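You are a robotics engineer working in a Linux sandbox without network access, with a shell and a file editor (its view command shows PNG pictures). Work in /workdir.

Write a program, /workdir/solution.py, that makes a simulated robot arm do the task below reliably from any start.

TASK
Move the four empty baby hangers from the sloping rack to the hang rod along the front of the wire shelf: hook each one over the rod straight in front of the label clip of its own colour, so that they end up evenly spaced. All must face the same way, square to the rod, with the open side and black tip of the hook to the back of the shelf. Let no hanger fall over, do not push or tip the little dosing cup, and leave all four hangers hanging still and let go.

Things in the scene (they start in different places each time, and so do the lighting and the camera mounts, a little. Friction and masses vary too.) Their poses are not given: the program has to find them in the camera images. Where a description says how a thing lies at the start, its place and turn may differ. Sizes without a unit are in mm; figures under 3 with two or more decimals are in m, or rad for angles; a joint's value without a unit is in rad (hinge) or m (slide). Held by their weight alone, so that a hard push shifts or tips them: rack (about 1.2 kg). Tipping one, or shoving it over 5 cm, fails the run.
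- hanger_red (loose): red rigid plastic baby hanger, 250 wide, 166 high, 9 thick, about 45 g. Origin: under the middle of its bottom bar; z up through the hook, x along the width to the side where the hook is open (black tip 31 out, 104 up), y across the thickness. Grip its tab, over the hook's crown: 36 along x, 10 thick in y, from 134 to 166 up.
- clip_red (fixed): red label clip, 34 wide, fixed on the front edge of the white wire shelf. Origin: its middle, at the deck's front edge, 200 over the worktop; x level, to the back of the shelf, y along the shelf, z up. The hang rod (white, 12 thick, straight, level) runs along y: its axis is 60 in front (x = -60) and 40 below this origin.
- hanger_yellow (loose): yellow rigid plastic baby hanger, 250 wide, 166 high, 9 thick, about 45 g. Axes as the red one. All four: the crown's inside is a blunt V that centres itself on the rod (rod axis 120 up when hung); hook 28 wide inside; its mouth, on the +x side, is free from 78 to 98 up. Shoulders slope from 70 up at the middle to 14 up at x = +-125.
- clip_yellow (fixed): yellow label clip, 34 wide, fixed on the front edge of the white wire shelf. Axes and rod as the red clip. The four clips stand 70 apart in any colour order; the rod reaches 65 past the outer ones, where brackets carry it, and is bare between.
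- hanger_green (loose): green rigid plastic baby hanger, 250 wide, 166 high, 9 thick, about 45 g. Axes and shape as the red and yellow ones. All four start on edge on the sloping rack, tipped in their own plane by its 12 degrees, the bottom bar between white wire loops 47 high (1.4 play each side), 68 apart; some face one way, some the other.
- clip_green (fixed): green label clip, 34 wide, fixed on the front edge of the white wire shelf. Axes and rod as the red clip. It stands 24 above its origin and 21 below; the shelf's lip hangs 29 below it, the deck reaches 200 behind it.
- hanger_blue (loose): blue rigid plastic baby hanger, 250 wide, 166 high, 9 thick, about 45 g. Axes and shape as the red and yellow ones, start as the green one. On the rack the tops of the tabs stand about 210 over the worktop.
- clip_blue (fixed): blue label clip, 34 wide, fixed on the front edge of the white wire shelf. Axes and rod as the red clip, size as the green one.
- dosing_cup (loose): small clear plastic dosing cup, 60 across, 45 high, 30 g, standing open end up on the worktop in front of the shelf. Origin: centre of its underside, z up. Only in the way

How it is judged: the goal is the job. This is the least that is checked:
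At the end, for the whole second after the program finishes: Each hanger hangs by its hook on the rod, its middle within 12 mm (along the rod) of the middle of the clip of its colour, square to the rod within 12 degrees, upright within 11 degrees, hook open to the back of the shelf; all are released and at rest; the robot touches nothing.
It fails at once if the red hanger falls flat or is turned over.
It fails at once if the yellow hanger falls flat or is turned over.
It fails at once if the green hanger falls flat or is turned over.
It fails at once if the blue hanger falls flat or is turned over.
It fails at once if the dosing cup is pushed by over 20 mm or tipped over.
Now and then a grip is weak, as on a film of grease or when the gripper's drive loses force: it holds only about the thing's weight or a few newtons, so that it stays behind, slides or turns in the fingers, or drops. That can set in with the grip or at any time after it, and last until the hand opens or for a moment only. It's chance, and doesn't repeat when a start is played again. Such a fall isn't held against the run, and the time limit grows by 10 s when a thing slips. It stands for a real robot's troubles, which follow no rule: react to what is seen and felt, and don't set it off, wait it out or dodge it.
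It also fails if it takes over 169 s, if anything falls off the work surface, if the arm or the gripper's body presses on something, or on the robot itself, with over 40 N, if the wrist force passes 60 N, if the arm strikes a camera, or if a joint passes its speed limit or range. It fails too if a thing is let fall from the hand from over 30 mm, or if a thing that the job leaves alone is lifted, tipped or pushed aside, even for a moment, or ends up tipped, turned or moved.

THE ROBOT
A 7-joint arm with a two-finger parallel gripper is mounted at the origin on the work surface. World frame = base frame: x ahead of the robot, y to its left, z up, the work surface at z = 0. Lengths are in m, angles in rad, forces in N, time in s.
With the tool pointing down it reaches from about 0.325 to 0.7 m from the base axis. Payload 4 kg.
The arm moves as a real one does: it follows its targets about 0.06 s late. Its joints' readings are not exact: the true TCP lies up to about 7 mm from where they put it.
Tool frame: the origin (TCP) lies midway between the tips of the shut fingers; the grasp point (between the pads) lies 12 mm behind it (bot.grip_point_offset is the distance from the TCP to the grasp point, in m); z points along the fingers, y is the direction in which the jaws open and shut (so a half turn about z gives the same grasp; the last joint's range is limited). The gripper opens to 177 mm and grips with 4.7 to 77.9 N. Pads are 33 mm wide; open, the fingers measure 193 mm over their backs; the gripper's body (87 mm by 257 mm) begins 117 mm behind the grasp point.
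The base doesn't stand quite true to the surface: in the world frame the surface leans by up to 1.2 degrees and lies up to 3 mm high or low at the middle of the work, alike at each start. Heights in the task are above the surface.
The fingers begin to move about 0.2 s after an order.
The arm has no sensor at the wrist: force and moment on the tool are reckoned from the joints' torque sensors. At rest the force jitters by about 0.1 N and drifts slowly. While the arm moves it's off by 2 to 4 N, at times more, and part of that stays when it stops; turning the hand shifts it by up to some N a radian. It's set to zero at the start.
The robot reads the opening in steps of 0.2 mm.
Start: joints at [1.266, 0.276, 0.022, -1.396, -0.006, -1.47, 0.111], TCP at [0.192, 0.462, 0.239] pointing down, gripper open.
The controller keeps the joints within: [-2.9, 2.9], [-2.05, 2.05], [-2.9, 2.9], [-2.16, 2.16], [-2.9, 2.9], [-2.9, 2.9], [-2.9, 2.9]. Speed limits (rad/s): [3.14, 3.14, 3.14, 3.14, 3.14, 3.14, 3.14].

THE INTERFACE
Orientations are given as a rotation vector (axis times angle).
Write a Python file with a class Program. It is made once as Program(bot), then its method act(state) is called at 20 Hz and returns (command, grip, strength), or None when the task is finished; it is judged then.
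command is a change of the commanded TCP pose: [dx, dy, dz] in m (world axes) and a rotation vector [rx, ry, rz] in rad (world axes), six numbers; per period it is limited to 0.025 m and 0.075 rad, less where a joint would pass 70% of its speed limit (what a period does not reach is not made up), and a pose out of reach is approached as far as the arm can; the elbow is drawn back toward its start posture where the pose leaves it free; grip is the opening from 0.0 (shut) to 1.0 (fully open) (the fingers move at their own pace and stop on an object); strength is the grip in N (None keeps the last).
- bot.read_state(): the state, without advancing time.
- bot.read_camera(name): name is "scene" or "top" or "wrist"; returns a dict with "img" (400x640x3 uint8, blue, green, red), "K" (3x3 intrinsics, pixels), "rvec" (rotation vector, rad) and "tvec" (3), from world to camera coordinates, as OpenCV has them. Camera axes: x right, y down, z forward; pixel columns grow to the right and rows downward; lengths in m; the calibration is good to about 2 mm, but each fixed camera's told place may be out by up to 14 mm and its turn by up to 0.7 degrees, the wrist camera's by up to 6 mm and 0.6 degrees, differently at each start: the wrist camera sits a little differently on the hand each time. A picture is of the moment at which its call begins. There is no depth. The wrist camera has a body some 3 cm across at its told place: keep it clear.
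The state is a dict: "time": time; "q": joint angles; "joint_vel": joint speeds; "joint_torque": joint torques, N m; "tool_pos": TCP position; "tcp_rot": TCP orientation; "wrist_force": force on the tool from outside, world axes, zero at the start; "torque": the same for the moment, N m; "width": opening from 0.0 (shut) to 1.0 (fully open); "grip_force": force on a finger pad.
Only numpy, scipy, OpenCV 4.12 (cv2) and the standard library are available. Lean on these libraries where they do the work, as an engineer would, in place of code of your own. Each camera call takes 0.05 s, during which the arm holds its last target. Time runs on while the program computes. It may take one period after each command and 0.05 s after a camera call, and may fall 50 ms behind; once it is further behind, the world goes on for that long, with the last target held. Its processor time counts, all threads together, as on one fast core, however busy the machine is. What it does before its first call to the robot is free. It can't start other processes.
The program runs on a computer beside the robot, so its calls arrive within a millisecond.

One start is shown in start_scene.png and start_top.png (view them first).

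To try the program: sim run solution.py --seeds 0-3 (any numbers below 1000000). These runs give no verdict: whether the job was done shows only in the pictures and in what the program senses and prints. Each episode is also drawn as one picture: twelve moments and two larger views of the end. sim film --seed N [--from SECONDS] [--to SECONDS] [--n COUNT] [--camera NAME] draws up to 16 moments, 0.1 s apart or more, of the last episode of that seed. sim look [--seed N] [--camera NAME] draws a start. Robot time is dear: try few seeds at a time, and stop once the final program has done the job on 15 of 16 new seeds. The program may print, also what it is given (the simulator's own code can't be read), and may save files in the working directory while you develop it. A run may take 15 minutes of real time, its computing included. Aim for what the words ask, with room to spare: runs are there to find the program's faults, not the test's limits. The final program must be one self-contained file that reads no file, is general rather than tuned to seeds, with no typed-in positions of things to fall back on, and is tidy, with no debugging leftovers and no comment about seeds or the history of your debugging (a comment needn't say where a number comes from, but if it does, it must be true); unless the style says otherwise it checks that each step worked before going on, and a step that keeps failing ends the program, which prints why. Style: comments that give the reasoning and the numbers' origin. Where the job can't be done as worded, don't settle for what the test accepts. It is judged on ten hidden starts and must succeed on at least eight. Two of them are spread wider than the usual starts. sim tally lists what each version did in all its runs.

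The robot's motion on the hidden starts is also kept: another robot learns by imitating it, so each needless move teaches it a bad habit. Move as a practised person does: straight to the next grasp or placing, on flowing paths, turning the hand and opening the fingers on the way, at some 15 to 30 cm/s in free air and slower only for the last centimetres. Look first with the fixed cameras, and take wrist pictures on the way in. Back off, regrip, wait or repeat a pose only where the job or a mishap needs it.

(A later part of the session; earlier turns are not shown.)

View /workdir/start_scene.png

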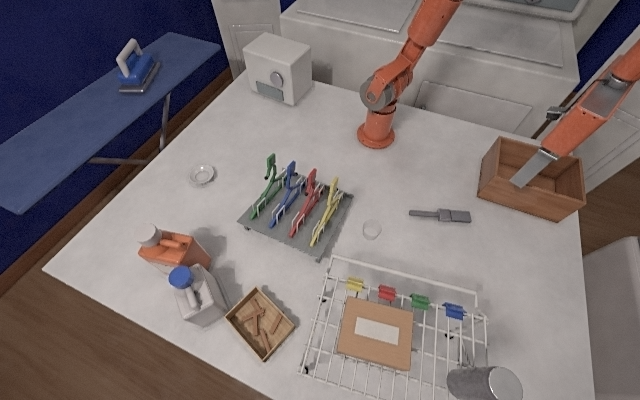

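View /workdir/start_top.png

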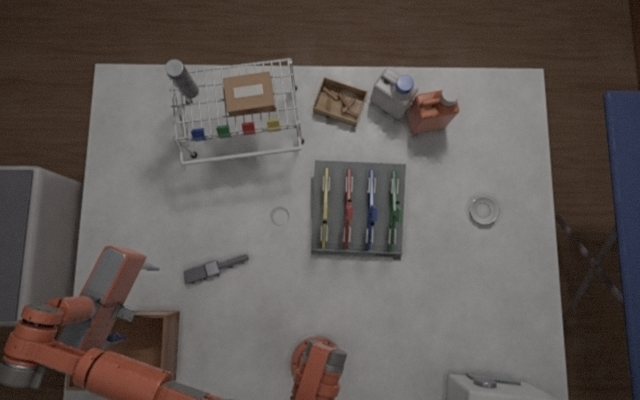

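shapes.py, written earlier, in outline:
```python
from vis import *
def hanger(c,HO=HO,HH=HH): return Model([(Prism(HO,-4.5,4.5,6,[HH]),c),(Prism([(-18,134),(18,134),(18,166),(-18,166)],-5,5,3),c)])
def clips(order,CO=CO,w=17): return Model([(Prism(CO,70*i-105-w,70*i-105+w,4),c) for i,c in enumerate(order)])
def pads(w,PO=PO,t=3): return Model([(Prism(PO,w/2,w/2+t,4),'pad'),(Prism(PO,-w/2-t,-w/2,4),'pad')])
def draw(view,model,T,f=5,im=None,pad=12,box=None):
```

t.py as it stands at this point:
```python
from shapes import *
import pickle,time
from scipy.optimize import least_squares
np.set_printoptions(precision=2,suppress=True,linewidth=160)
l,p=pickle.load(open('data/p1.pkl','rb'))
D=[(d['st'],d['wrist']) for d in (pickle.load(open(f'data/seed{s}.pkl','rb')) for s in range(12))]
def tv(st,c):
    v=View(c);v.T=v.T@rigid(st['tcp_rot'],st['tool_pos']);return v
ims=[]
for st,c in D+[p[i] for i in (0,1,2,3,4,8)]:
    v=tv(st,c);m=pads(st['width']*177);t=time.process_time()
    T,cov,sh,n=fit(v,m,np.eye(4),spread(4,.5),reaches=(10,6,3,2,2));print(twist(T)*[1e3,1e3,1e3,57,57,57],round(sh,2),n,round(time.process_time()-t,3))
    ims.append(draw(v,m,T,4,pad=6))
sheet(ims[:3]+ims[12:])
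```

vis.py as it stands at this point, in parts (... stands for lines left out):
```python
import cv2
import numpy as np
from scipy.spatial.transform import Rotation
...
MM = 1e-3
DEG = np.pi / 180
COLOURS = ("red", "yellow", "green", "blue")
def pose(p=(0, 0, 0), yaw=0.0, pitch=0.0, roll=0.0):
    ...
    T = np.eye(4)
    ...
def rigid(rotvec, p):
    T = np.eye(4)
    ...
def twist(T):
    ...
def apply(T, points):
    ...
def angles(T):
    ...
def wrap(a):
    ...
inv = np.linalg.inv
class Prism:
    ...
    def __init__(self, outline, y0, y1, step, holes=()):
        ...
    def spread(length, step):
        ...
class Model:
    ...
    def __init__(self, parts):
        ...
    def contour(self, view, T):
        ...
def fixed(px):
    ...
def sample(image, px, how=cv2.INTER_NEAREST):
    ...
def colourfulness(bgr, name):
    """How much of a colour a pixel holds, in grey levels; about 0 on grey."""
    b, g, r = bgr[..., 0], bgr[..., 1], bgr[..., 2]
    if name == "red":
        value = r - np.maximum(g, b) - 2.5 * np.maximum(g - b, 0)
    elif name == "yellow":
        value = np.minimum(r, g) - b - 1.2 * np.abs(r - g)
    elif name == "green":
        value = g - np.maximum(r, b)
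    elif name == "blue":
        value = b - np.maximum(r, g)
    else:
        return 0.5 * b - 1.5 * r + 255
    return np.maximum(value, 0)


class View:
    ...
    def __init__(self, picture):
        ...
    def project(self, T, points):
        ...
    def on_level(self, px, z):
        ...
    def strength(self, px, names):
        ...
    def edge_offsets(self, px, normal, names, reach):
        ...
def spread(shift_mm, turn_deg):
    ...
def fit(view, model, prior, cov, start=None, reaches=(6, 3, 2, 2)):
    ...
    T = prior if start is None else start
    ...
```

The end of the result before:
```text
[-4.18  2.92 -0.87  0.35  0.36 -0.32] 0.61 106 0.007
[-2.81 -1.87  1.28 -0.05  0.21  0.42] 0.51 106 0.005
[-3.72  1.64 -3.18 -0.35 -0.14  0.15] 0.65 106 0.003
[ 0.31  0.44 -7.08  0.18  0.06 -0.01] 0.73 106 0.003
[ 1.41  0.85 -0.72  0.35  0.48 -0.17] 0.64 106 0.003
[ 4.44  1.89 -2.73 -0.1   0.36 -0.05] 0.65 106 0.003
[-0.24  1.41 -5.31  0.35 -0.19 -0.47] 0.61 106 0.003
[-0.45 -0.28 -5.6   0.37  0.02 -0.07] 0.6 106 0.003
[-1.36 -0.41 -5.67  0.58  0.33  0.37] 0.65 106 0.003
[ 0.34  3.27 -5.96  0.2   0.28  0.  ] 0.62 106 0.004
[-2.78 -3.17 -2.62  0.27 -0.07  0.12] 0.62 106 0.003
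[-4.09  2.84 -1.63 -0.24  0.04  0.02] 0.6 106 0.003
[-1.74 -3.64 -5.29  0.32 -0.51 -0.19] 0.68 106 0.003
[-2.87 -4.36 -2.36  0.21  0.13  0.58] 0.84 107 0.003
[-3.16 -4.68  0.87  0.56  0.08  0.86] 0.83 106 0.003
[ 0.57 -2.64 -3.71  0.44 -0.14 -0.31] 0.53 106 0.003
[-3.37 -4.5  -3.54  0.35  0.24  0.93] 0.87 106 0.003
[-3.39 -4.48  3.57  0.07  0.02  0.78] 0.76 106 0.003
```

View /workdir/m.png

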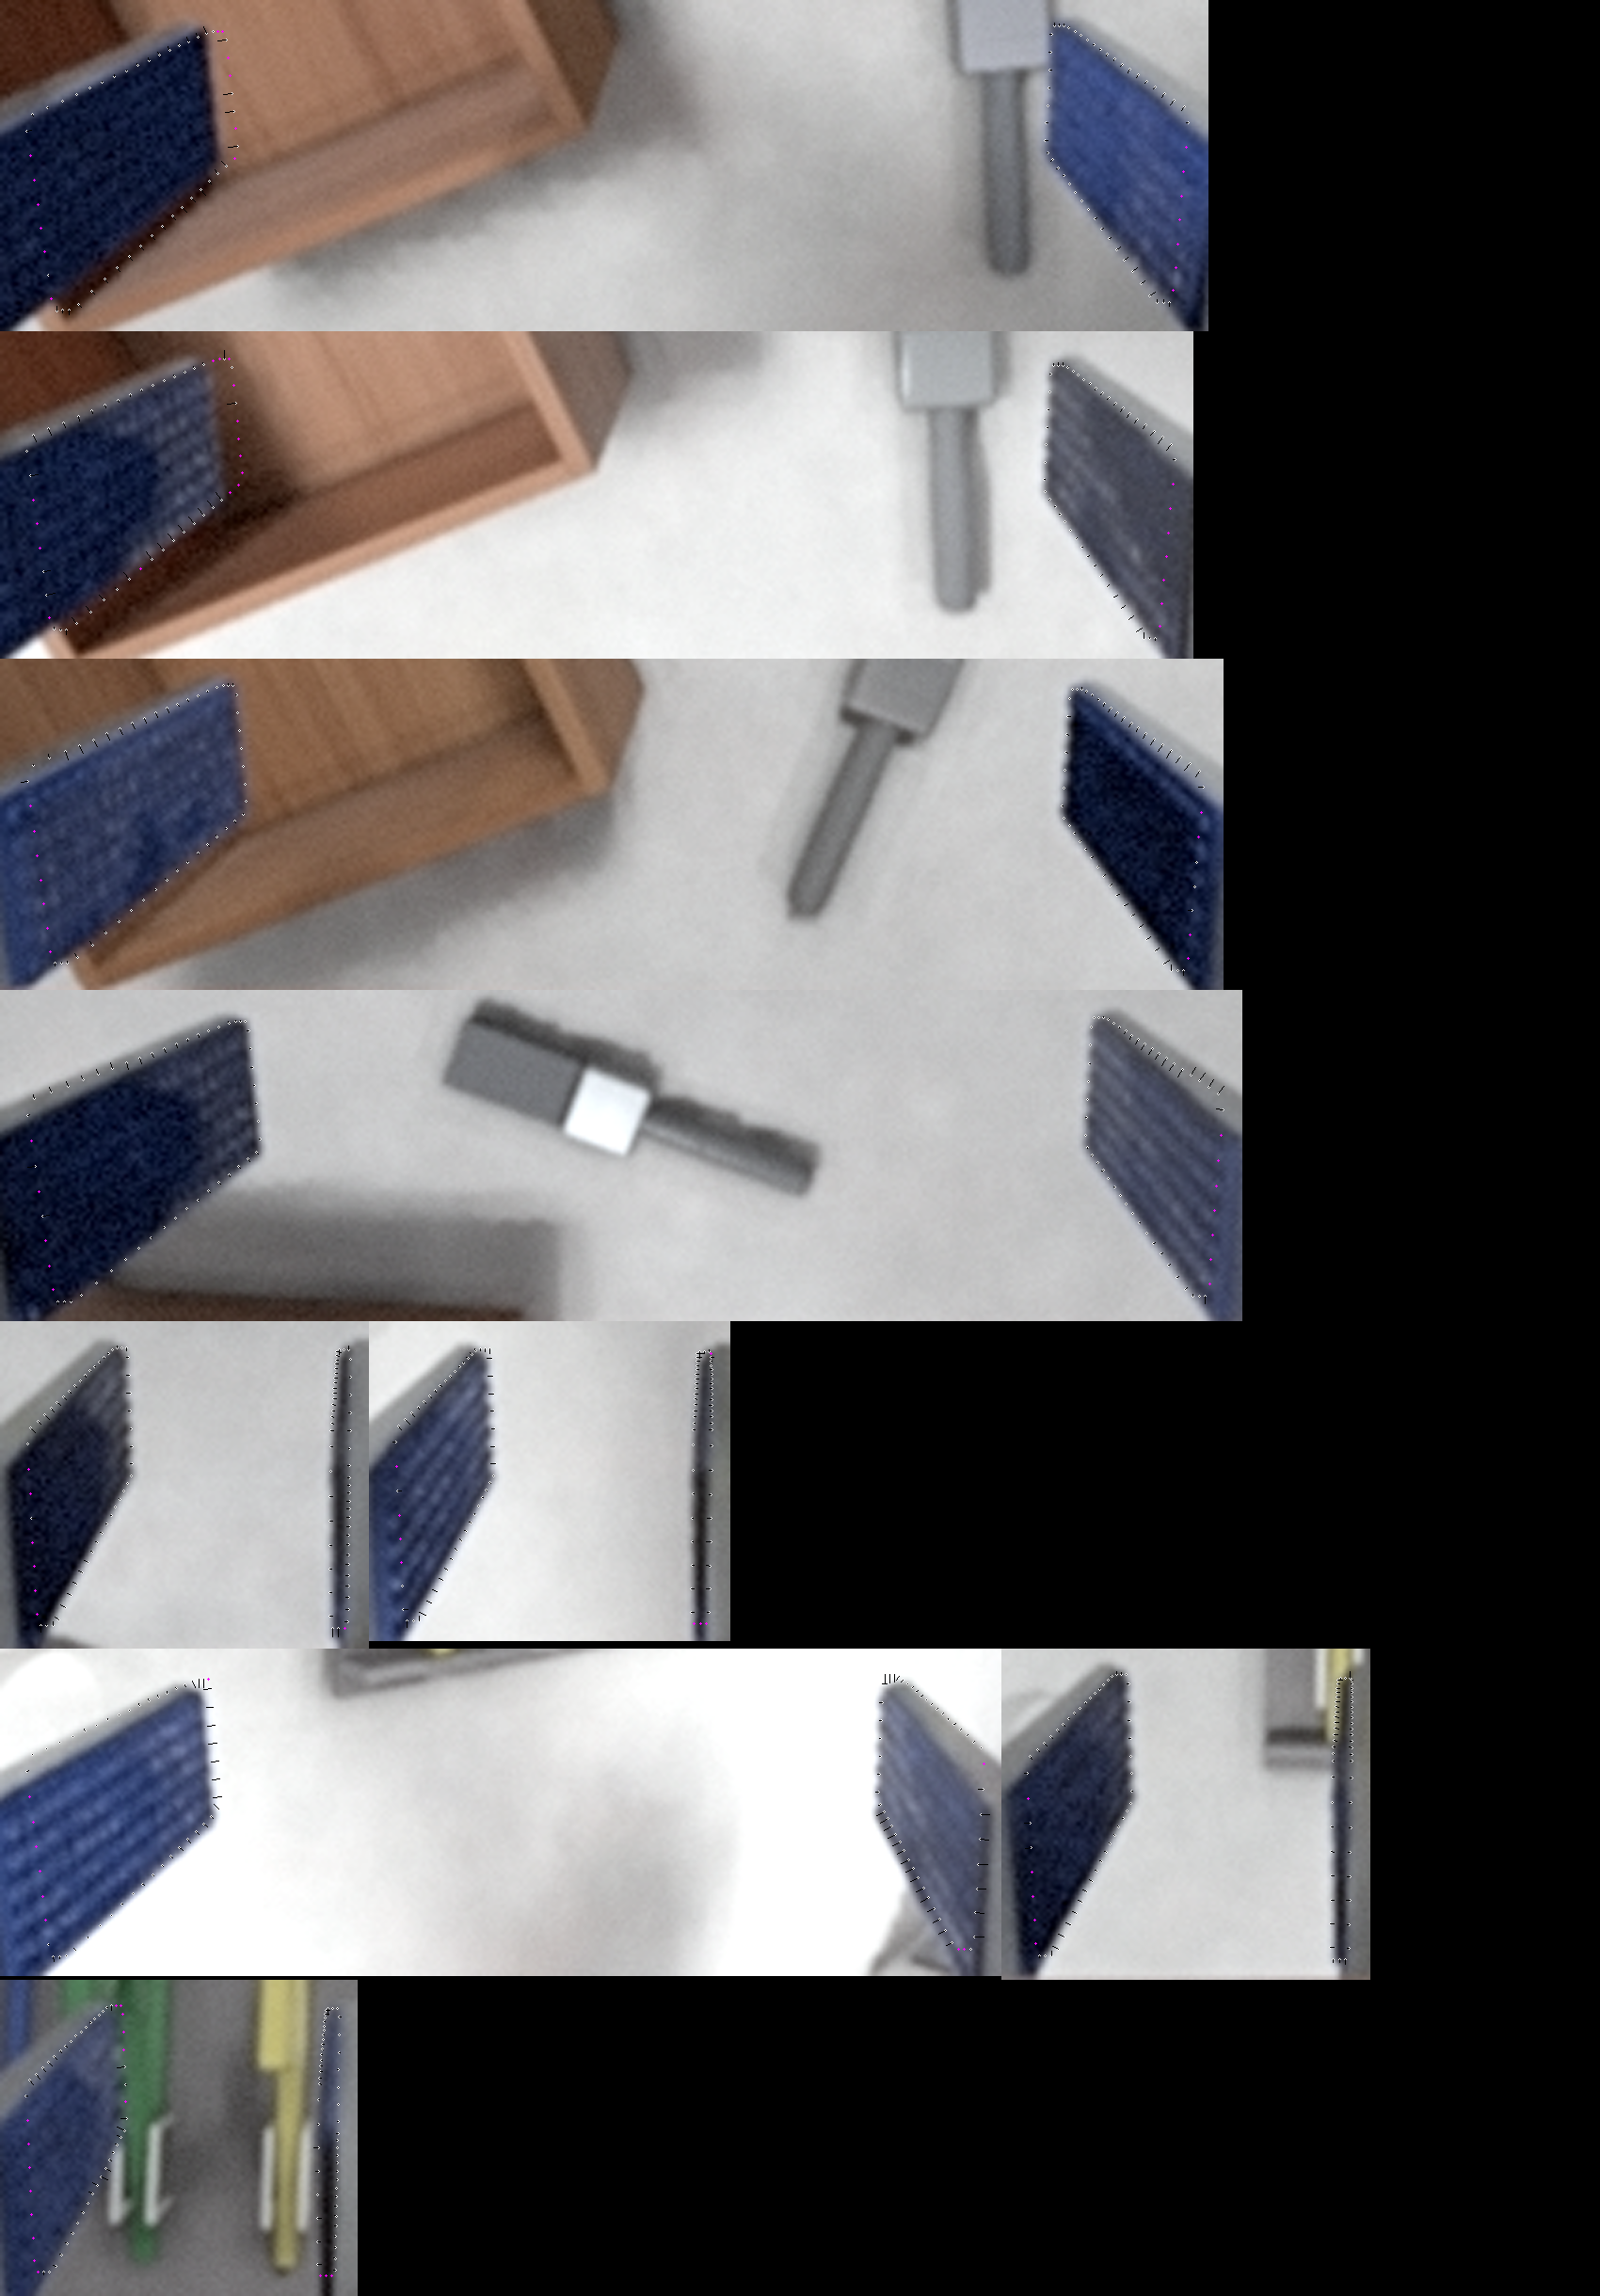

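```bash
cd /workdir; sed -i 's/return 0.5 \* b - 1.5 \* r + 255/return 2 * np.maximum(b - r, -10) - np.minimum(r, 110)/' vis.py
cat > t.py <<'E'
from shapes import *
import pickle,time
from scipy.optimize import minimize
np.set_printoptions(precision=2,suppress=True,linewidth=160)
l,p=pickle.load(open('data/p1.pkl','rb'))
D=[(d['st'],d['wrist']) for d in (pickle.load(open(f'data/seed{s}.pkl','rb')) for s in range(12))]
def tv(st,c):
    v=View(c);v.T=v.T@rigid(st['tcp_rot'],st['tool_pos']);v.w=st['width']*177;return v
V=[tv(*a) for a in D];S=[V[1]]+[tv(*p[i]) for i in (0,3,1,2,4,9)]
def mk(x,w): return pads(w+x[4],[(-x[1],-x[0]),(x[1],-x[0]),(x[2],0),(-x[2],0)],x[3])
def cost(v,m,T):
    i,px,n=m.contour(v,T);o,k=v.edge_offsets(px,n,m.colour[i],2);return np.mean(np.where(k,np.minimum(o*o,1.5),1.5))
def f(x,show=False):
    c=0;ims=[]
    for v in V:
        m=mk(x,v.w);T,cov,sh,n=fit(v,m,np.eye(4),spread(4,.4),reaches=(10,6,3,2,2));c+=cost(v,m,T)
        if show: print(twist(T)*[1e3,1e3,1e3,57,57,57],round(sh,2));ims.append(draw(v,m,T,4,pad=6))
    T,cov=np.eye(4),spread(4,.4)
    for v in S:
        T,cov,sh,n=fit(v,mk(x,v.w),T,cov,reaches=(10,6,3,2,2))
    for v in S:
        m=mk(x,v.w);c+=2*cost(v,m,T)
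        if show:
            T1,cov,sh,n=fit(v,m,np.eye(4),spread(4,.4),reaches=(10,6,3,2,2));print('S',twist(T1)*[1e3,1e3,1e3,57,57,57],round(sh,2));ims.append(draw(v,m,T,4,pad=6))
    if show: print(twist(T)*[1e3,1e3,1e3,57,57,57]);sheet(ims[:2]+ims[13:])
    return c
x0=np.array([72,16.5,14,2,0.])
o=minimize(f,x0,method='Nelder-Mead',options=dict(maxfev=250,initial_simplex=np.vstack([x0,x0+np.diag([3,1,1,1,1])])));print(o.x,o.fun);f(o.x,True)
E
python3 t.py
```

View /workdir/m.png

```text
[72.37 14.64 14.39  1.84  1.41] 5.718596625229065
[-3.39  1.57 -5.57  0.37 -0.04 -0.33] 1.0
[-2.11 -3.66 -4.73 -0.    0.   -0.27] 1.0
[-4.    1.61 -2.89 -0.2   0.06  0.18] 1.0
[ 0.09  0.21 -6.43  0.09 -0.1  -0.09] 0.94
[ 1.41  0.67  0.25 -0.02 -0.05 -0.31] 0.88
[ 4.5   1.9  -1.83 -0.03  0.03  0.16] 0.84
[-0.46  2.18 -8.34 -0.03 -0.19 -0.26] 1.0
[-0.61 -0.91 -5.22 -0.27 -0.11 -0.34] 0.93
[-1.1  -1.15 -5.02 -0.27 -0.04  0.24] 0.97
[ 0.47  2.82 -5.14  0.12  0.15 -0.08] 1.0
[-2.79 -3.77 -0.78  0.11  0.02 -0.32] 0.96
[-4.23  2.77 -1.2  -0.39  0.05 -0.02] 1.0
S [-2.11 -3.66 -4.73 -0.    0.   -0.27] 1.0
S [-2.33 -3.62 -4.95  0.21 -0.02 -0.17] 1.0
S [-1.69 -3.77 -5.16 -0.04  0.23 -0.27] 0.94
S [-2.55 -4.26 -3.75  0.22  0.01  0.13] 0.96
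S [-2.45 -4.38 -4.14  0.25 -0.01  0.1 ] 0.96
S [-2.52 -4.21 -3.97  0.17 -0.03  0.06] 0.96
S [-2.76 -4.36 -3.06  0.13  0.04 -0.28] 0.98
[-2.01 -3.85 -4.8  -0.03  0.05 -0.33]
```

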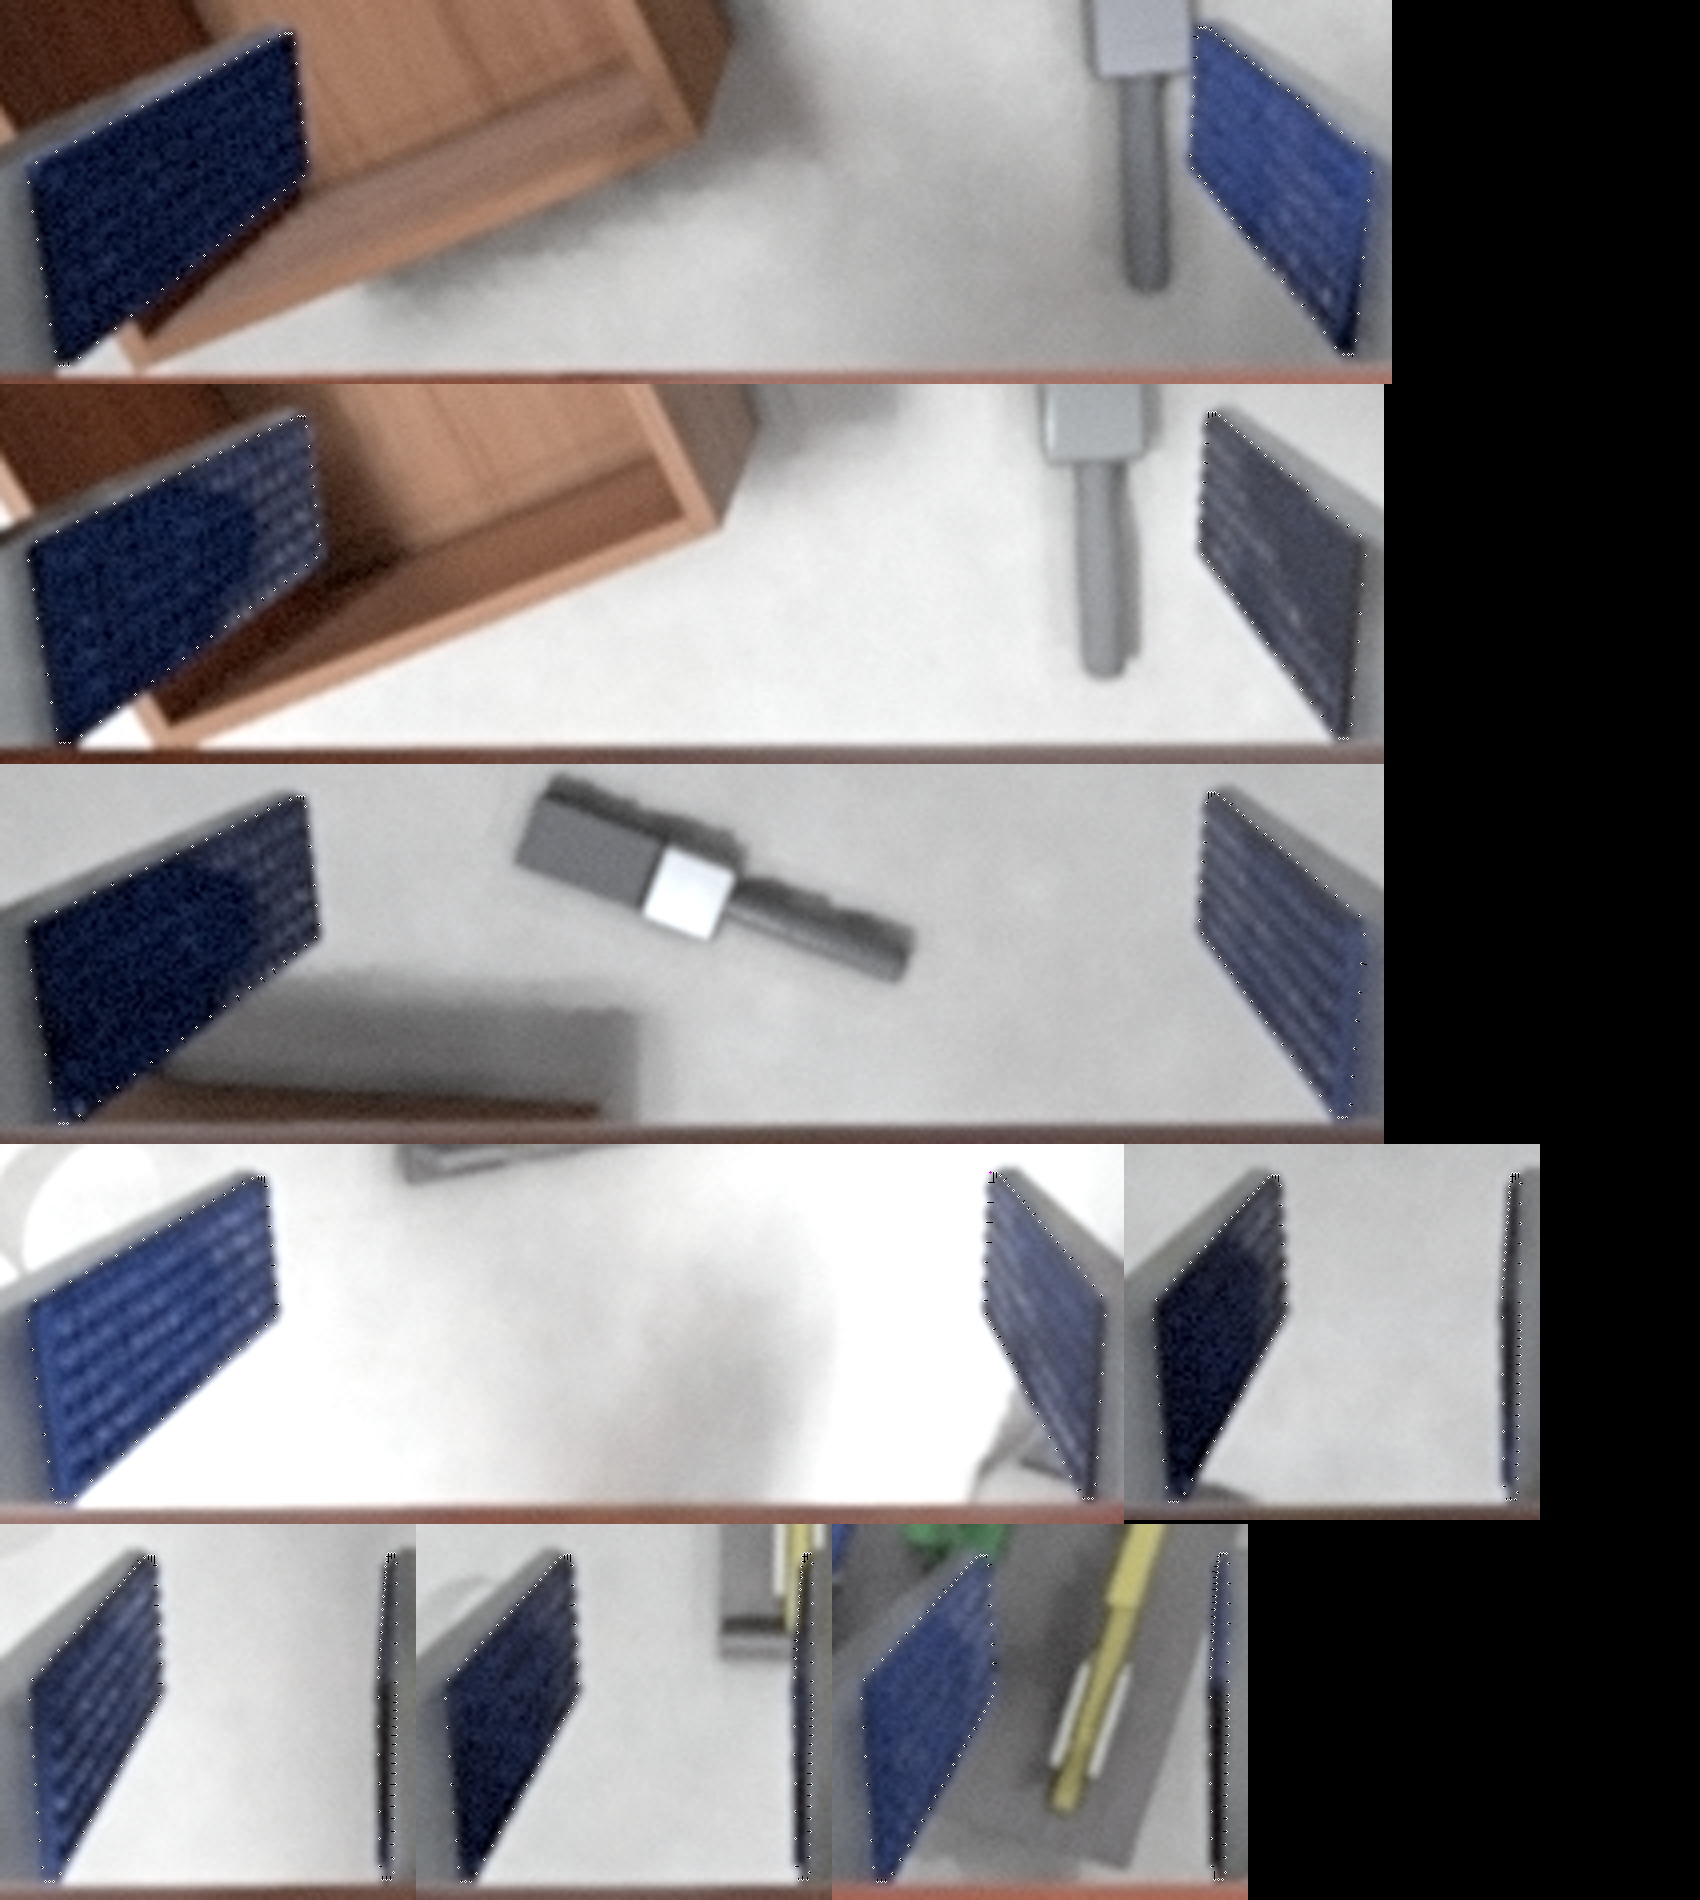

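```bash
cd /workdir; cat >> shapes.py <<'E'
def pads(w): return Model([(Prism([(-14.5,-75.4),(14.5,-75.4),(14.5,-3),(-14.5,-3)],a,a+1.8,4),'pad') for a in (w/2+.7,-w/2-2.5)])
def tv(st,c):
    v=View(c);v.T=v.T@rigid(st['tcp_rot'],st['tool_pos']);v.w=st['width']*177;return v
def wv(st,c,M):
    v=View(c);H=rigid(st['tcp_rot'],st['tool_pos']);v.T=v.T@H@M@inv(H)
    w=st['width']*177/2
    for s in(-1,1):
        P=np.array([(x,s*y,z) for x in(-18,18) for y,z in((w-1,1),(w+9,1),(w-1,-130),(w+32,-130))])*MM
        cv2.fillConvexPoly(v.usable,cv2.convexHull(fixed(v.project(H,P))),0,shift=3)
    v.usable[290:]=0
    return v
E
cat > t.py <<'E'
from shapes import *
import pickle,time
from scipy.optimize import minimize
np.set_printoptions(precision=2,suppress=True,linewidth=160)
l,p=pickle.load(open('data/p1.pkl','rb'))
M,cov=np.eye(4),spread(4,.4)
for i in (0,3,1): v=tv(*p[i]);M,cov,sh,n=fit(v,pads(v.w),M,cov,reaches=(10,6,3,2,2))
print(twist(M)*1e3)
V=[wv(*a,M) for a in p]
order=['red','blue','yellow','green']
def mk(x):
    xf,xt,xb,zf,zk,xk,w=x
    return clips(order,[(xf,-21),(xf+3,-21),(xf+3,zf-3),(xb,zf-3),(xb,zf),(xk+4,zf),(xt+2,22.5),(xt,24),(xf,zk)],w)
def cost(v,m,T):
    i,px,n=m.contour(v,T);o,k=v.edge_offsets(px,n,m.colour[i],2);return np.mean(np.where(k,np.minimum(o*o,1.5),1.5))
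def pr(T): return np.r_[T[:3,3]*1e3,angles(T)/DEG]
T0=pose((.585,.32,.195),4*DEG)
T0,_,sh,_=fit(V[0],mk([-6,9,22,5,5,-5,17]),T0,spread(20,(1,1,3)),reaches=(20,12,8,5,3,2));print(pr(T0),sh)
def f(x,show=False):
    m=mk(x);c=0;ims=[];T,cov=T0,spread(5,(1,1,2))
    for i in (1,0,2,4,9,7,8):
        T,cov,sh,n=fit(V[i],m,T,cov+spread(1,.15));c+=cost(V[i],m,T)
        if show: print(i,pr(T),round(sh,2),n);ims.append(draw(V[i],m,T,5,pad=8))
    if show:
        for i in(0,1,2,3,4):
            im=V[i].img.clip(0,255).astype('u1');Ti,_,_,_=fit(V[i],m,T,spread(4,.5))
            im=cv2.resize(im,None,fx=2,fy=2,interpolation=cv2.INTER_CUBIC)
            for u in V[i].project(Ti,np.array([(-60,y,-40) for y in range(-170,171,20)])*MM): cv2.circle(im,tuple(np.round(u*2+.5).astype(int)),1,(0,0,255),-1)
            ims.append(im[:450,:1000] if i<2 else im[:450,:560])
        sheet(ims,2000)
    return c
x0=np.array([-6,9,22,5,5,-5,17.])
o=minimize(f,x0,method='Nelder-Mead',options=dict(maxfev=250,initial_simplex=np.vstack([x0,x0+np.diag([2,2,2,2,2,2,.5])])));print(o.x,o.fun);f(o.x,True)
E
python3 t.py
```

View /workdir/m.png

```text
[-2.05 -3.79 -2.11  0.01  0.49 -4.74]
[575.07 310.86 198.87   4.29  -0.02  -0.17] 0.6443298969072165
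[-6.  9. 22.  5.  5. -5. 17.] nan
1 [574.66 309.11 198.62   4.62   0.06  -0.13] 0.47 173
0 [574.92 310.68 198.61   4.56  -0.06  -0.1 ] 0.64 193
2 [575.2  309.67 198.5    4.6    0.05  -0.04] 0.89 61
4 [576.82 310.91 201.     4.5    0.12  -0.09] 0.71 112
9 [576.82 310.91 201.     4.5    0.12  -0.09] 0.0 0
numpy/_core/fromnumeric.py:3860: RuntimeWarning: Mean of empty slice.
  return _methods._mean(a, axis=axis, dtype=dtype,
numpy/_core/_methods.py:144: RuntimeWarning: invalid value encountered in scalar divide
  ret = ret.dtype.type(ret / rcount)
Traceback (most recent call last):
  File "/workdir/t.py", line 33, in <module>
    o=minimize(f,x0,method='Nelder-Mead',options=dict(maxfev=250,initial_simplex=np.vstack([x0,x0+np.diag([2,2,2,2,2,2,.5])])));print(o.x,o.fun);f(o.x,True)
                                                                                                                                                 ~^^^^^^^^^^
  File "/workdir/t.py", line 23, in f
    if show: print(i,pr(T),round(sh,2),n);ims.append(draw(V[i],m,T,5,pad=8))
                                                     ~~~~^^^^^^^^^^^^^^^^^^
  File "/workdir/shapes.py", line 11, in draw
    x0,y0=np.maximum(px.min(0).astype(int)-pad,0);x1,y1=px.max(0).astype(int)+pad
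                     ~~~~~~^^^
ValueError: zero-size array to reduction operation minimum which has no identity
```

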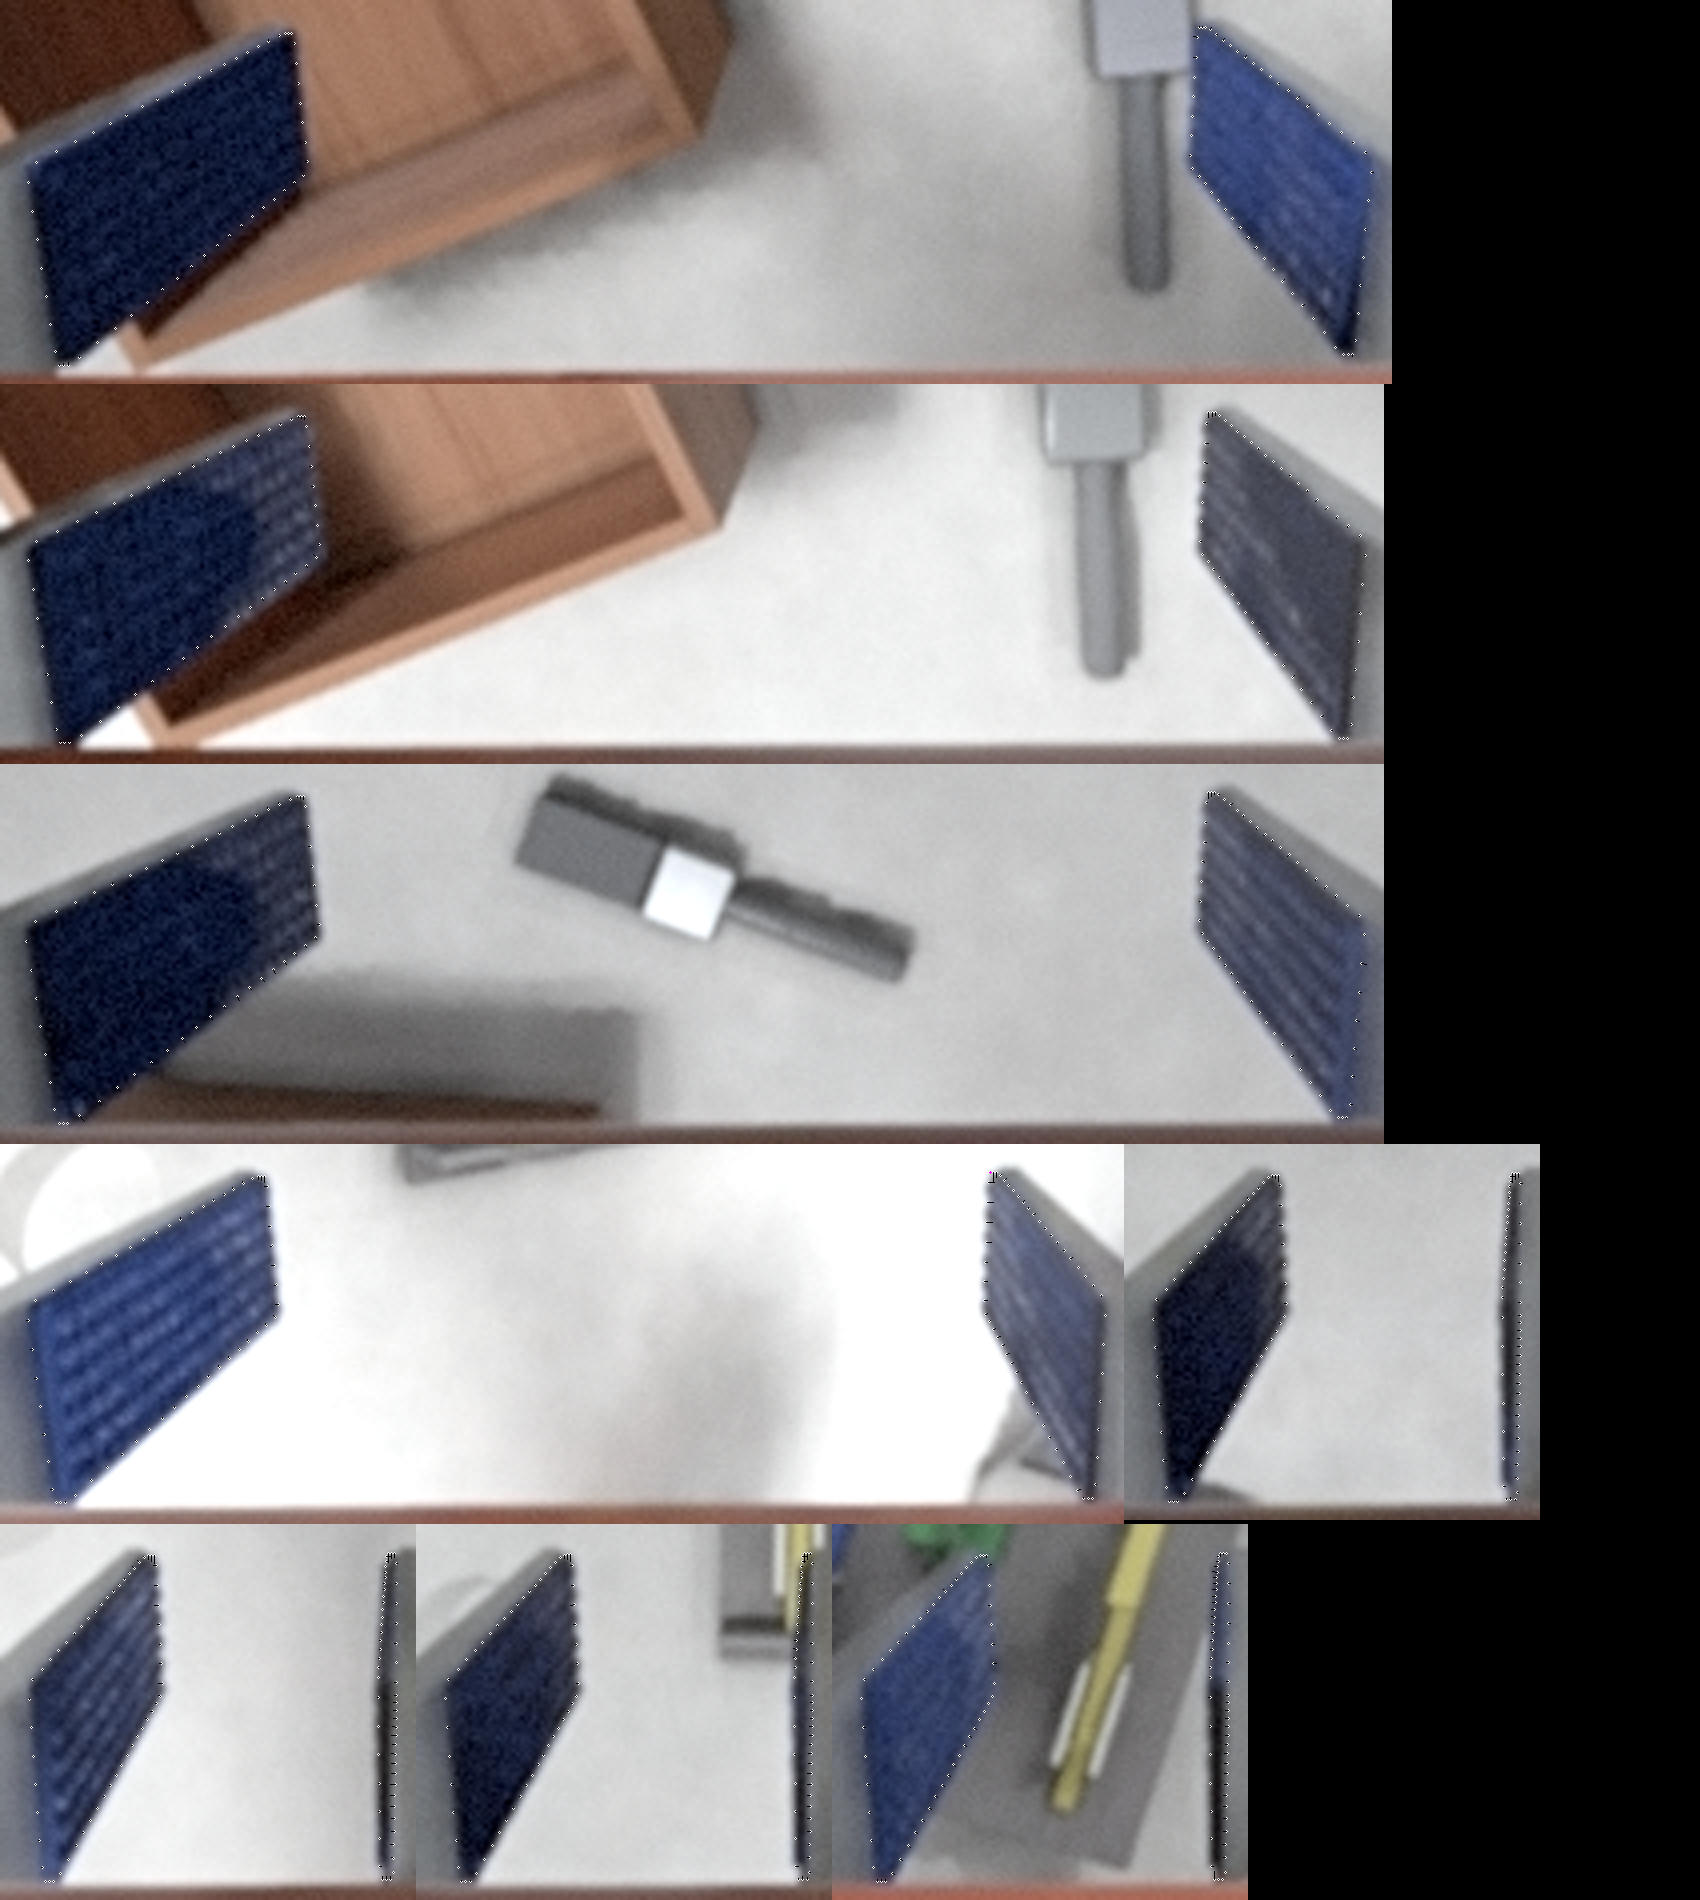

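```bash
cd /workdir; sed -i 's/(1,0,2,4,9,7,8)/(1,0,2,4,7,8)/' t.py; python3 t.py
```

View /workdir/m.png

```text
[-2.05 -3.79 -2.11  0.01  0.49 -4.74]
[575.07 310.86 198.87   4.29  -0.02  -0.17] 0.6443298969072165
[-6.56 10.52 22.12  6.53  4.91 -3.72 16.66] 2.7670026545370474
1 [574.83 309.47 199.09   4.47  -0.68   0.32] 0.57 174
0 [574.95 310.78 198.99   4.46  -1.19   0.36] 0.65 193
2 [575.22 309.94 198.79   4.48  -1.44   0.44] 0.95 57
4 [576.82 310.88 200.79   4.45  -1.5    0.4 ] 0.86 106
7 [579.31 307.85 200.23   4.48  -1.62   0.45] 0.81 123
8 [580.1  308.56 201.3    4.55  -1.66   0.46] 0.78 137
```

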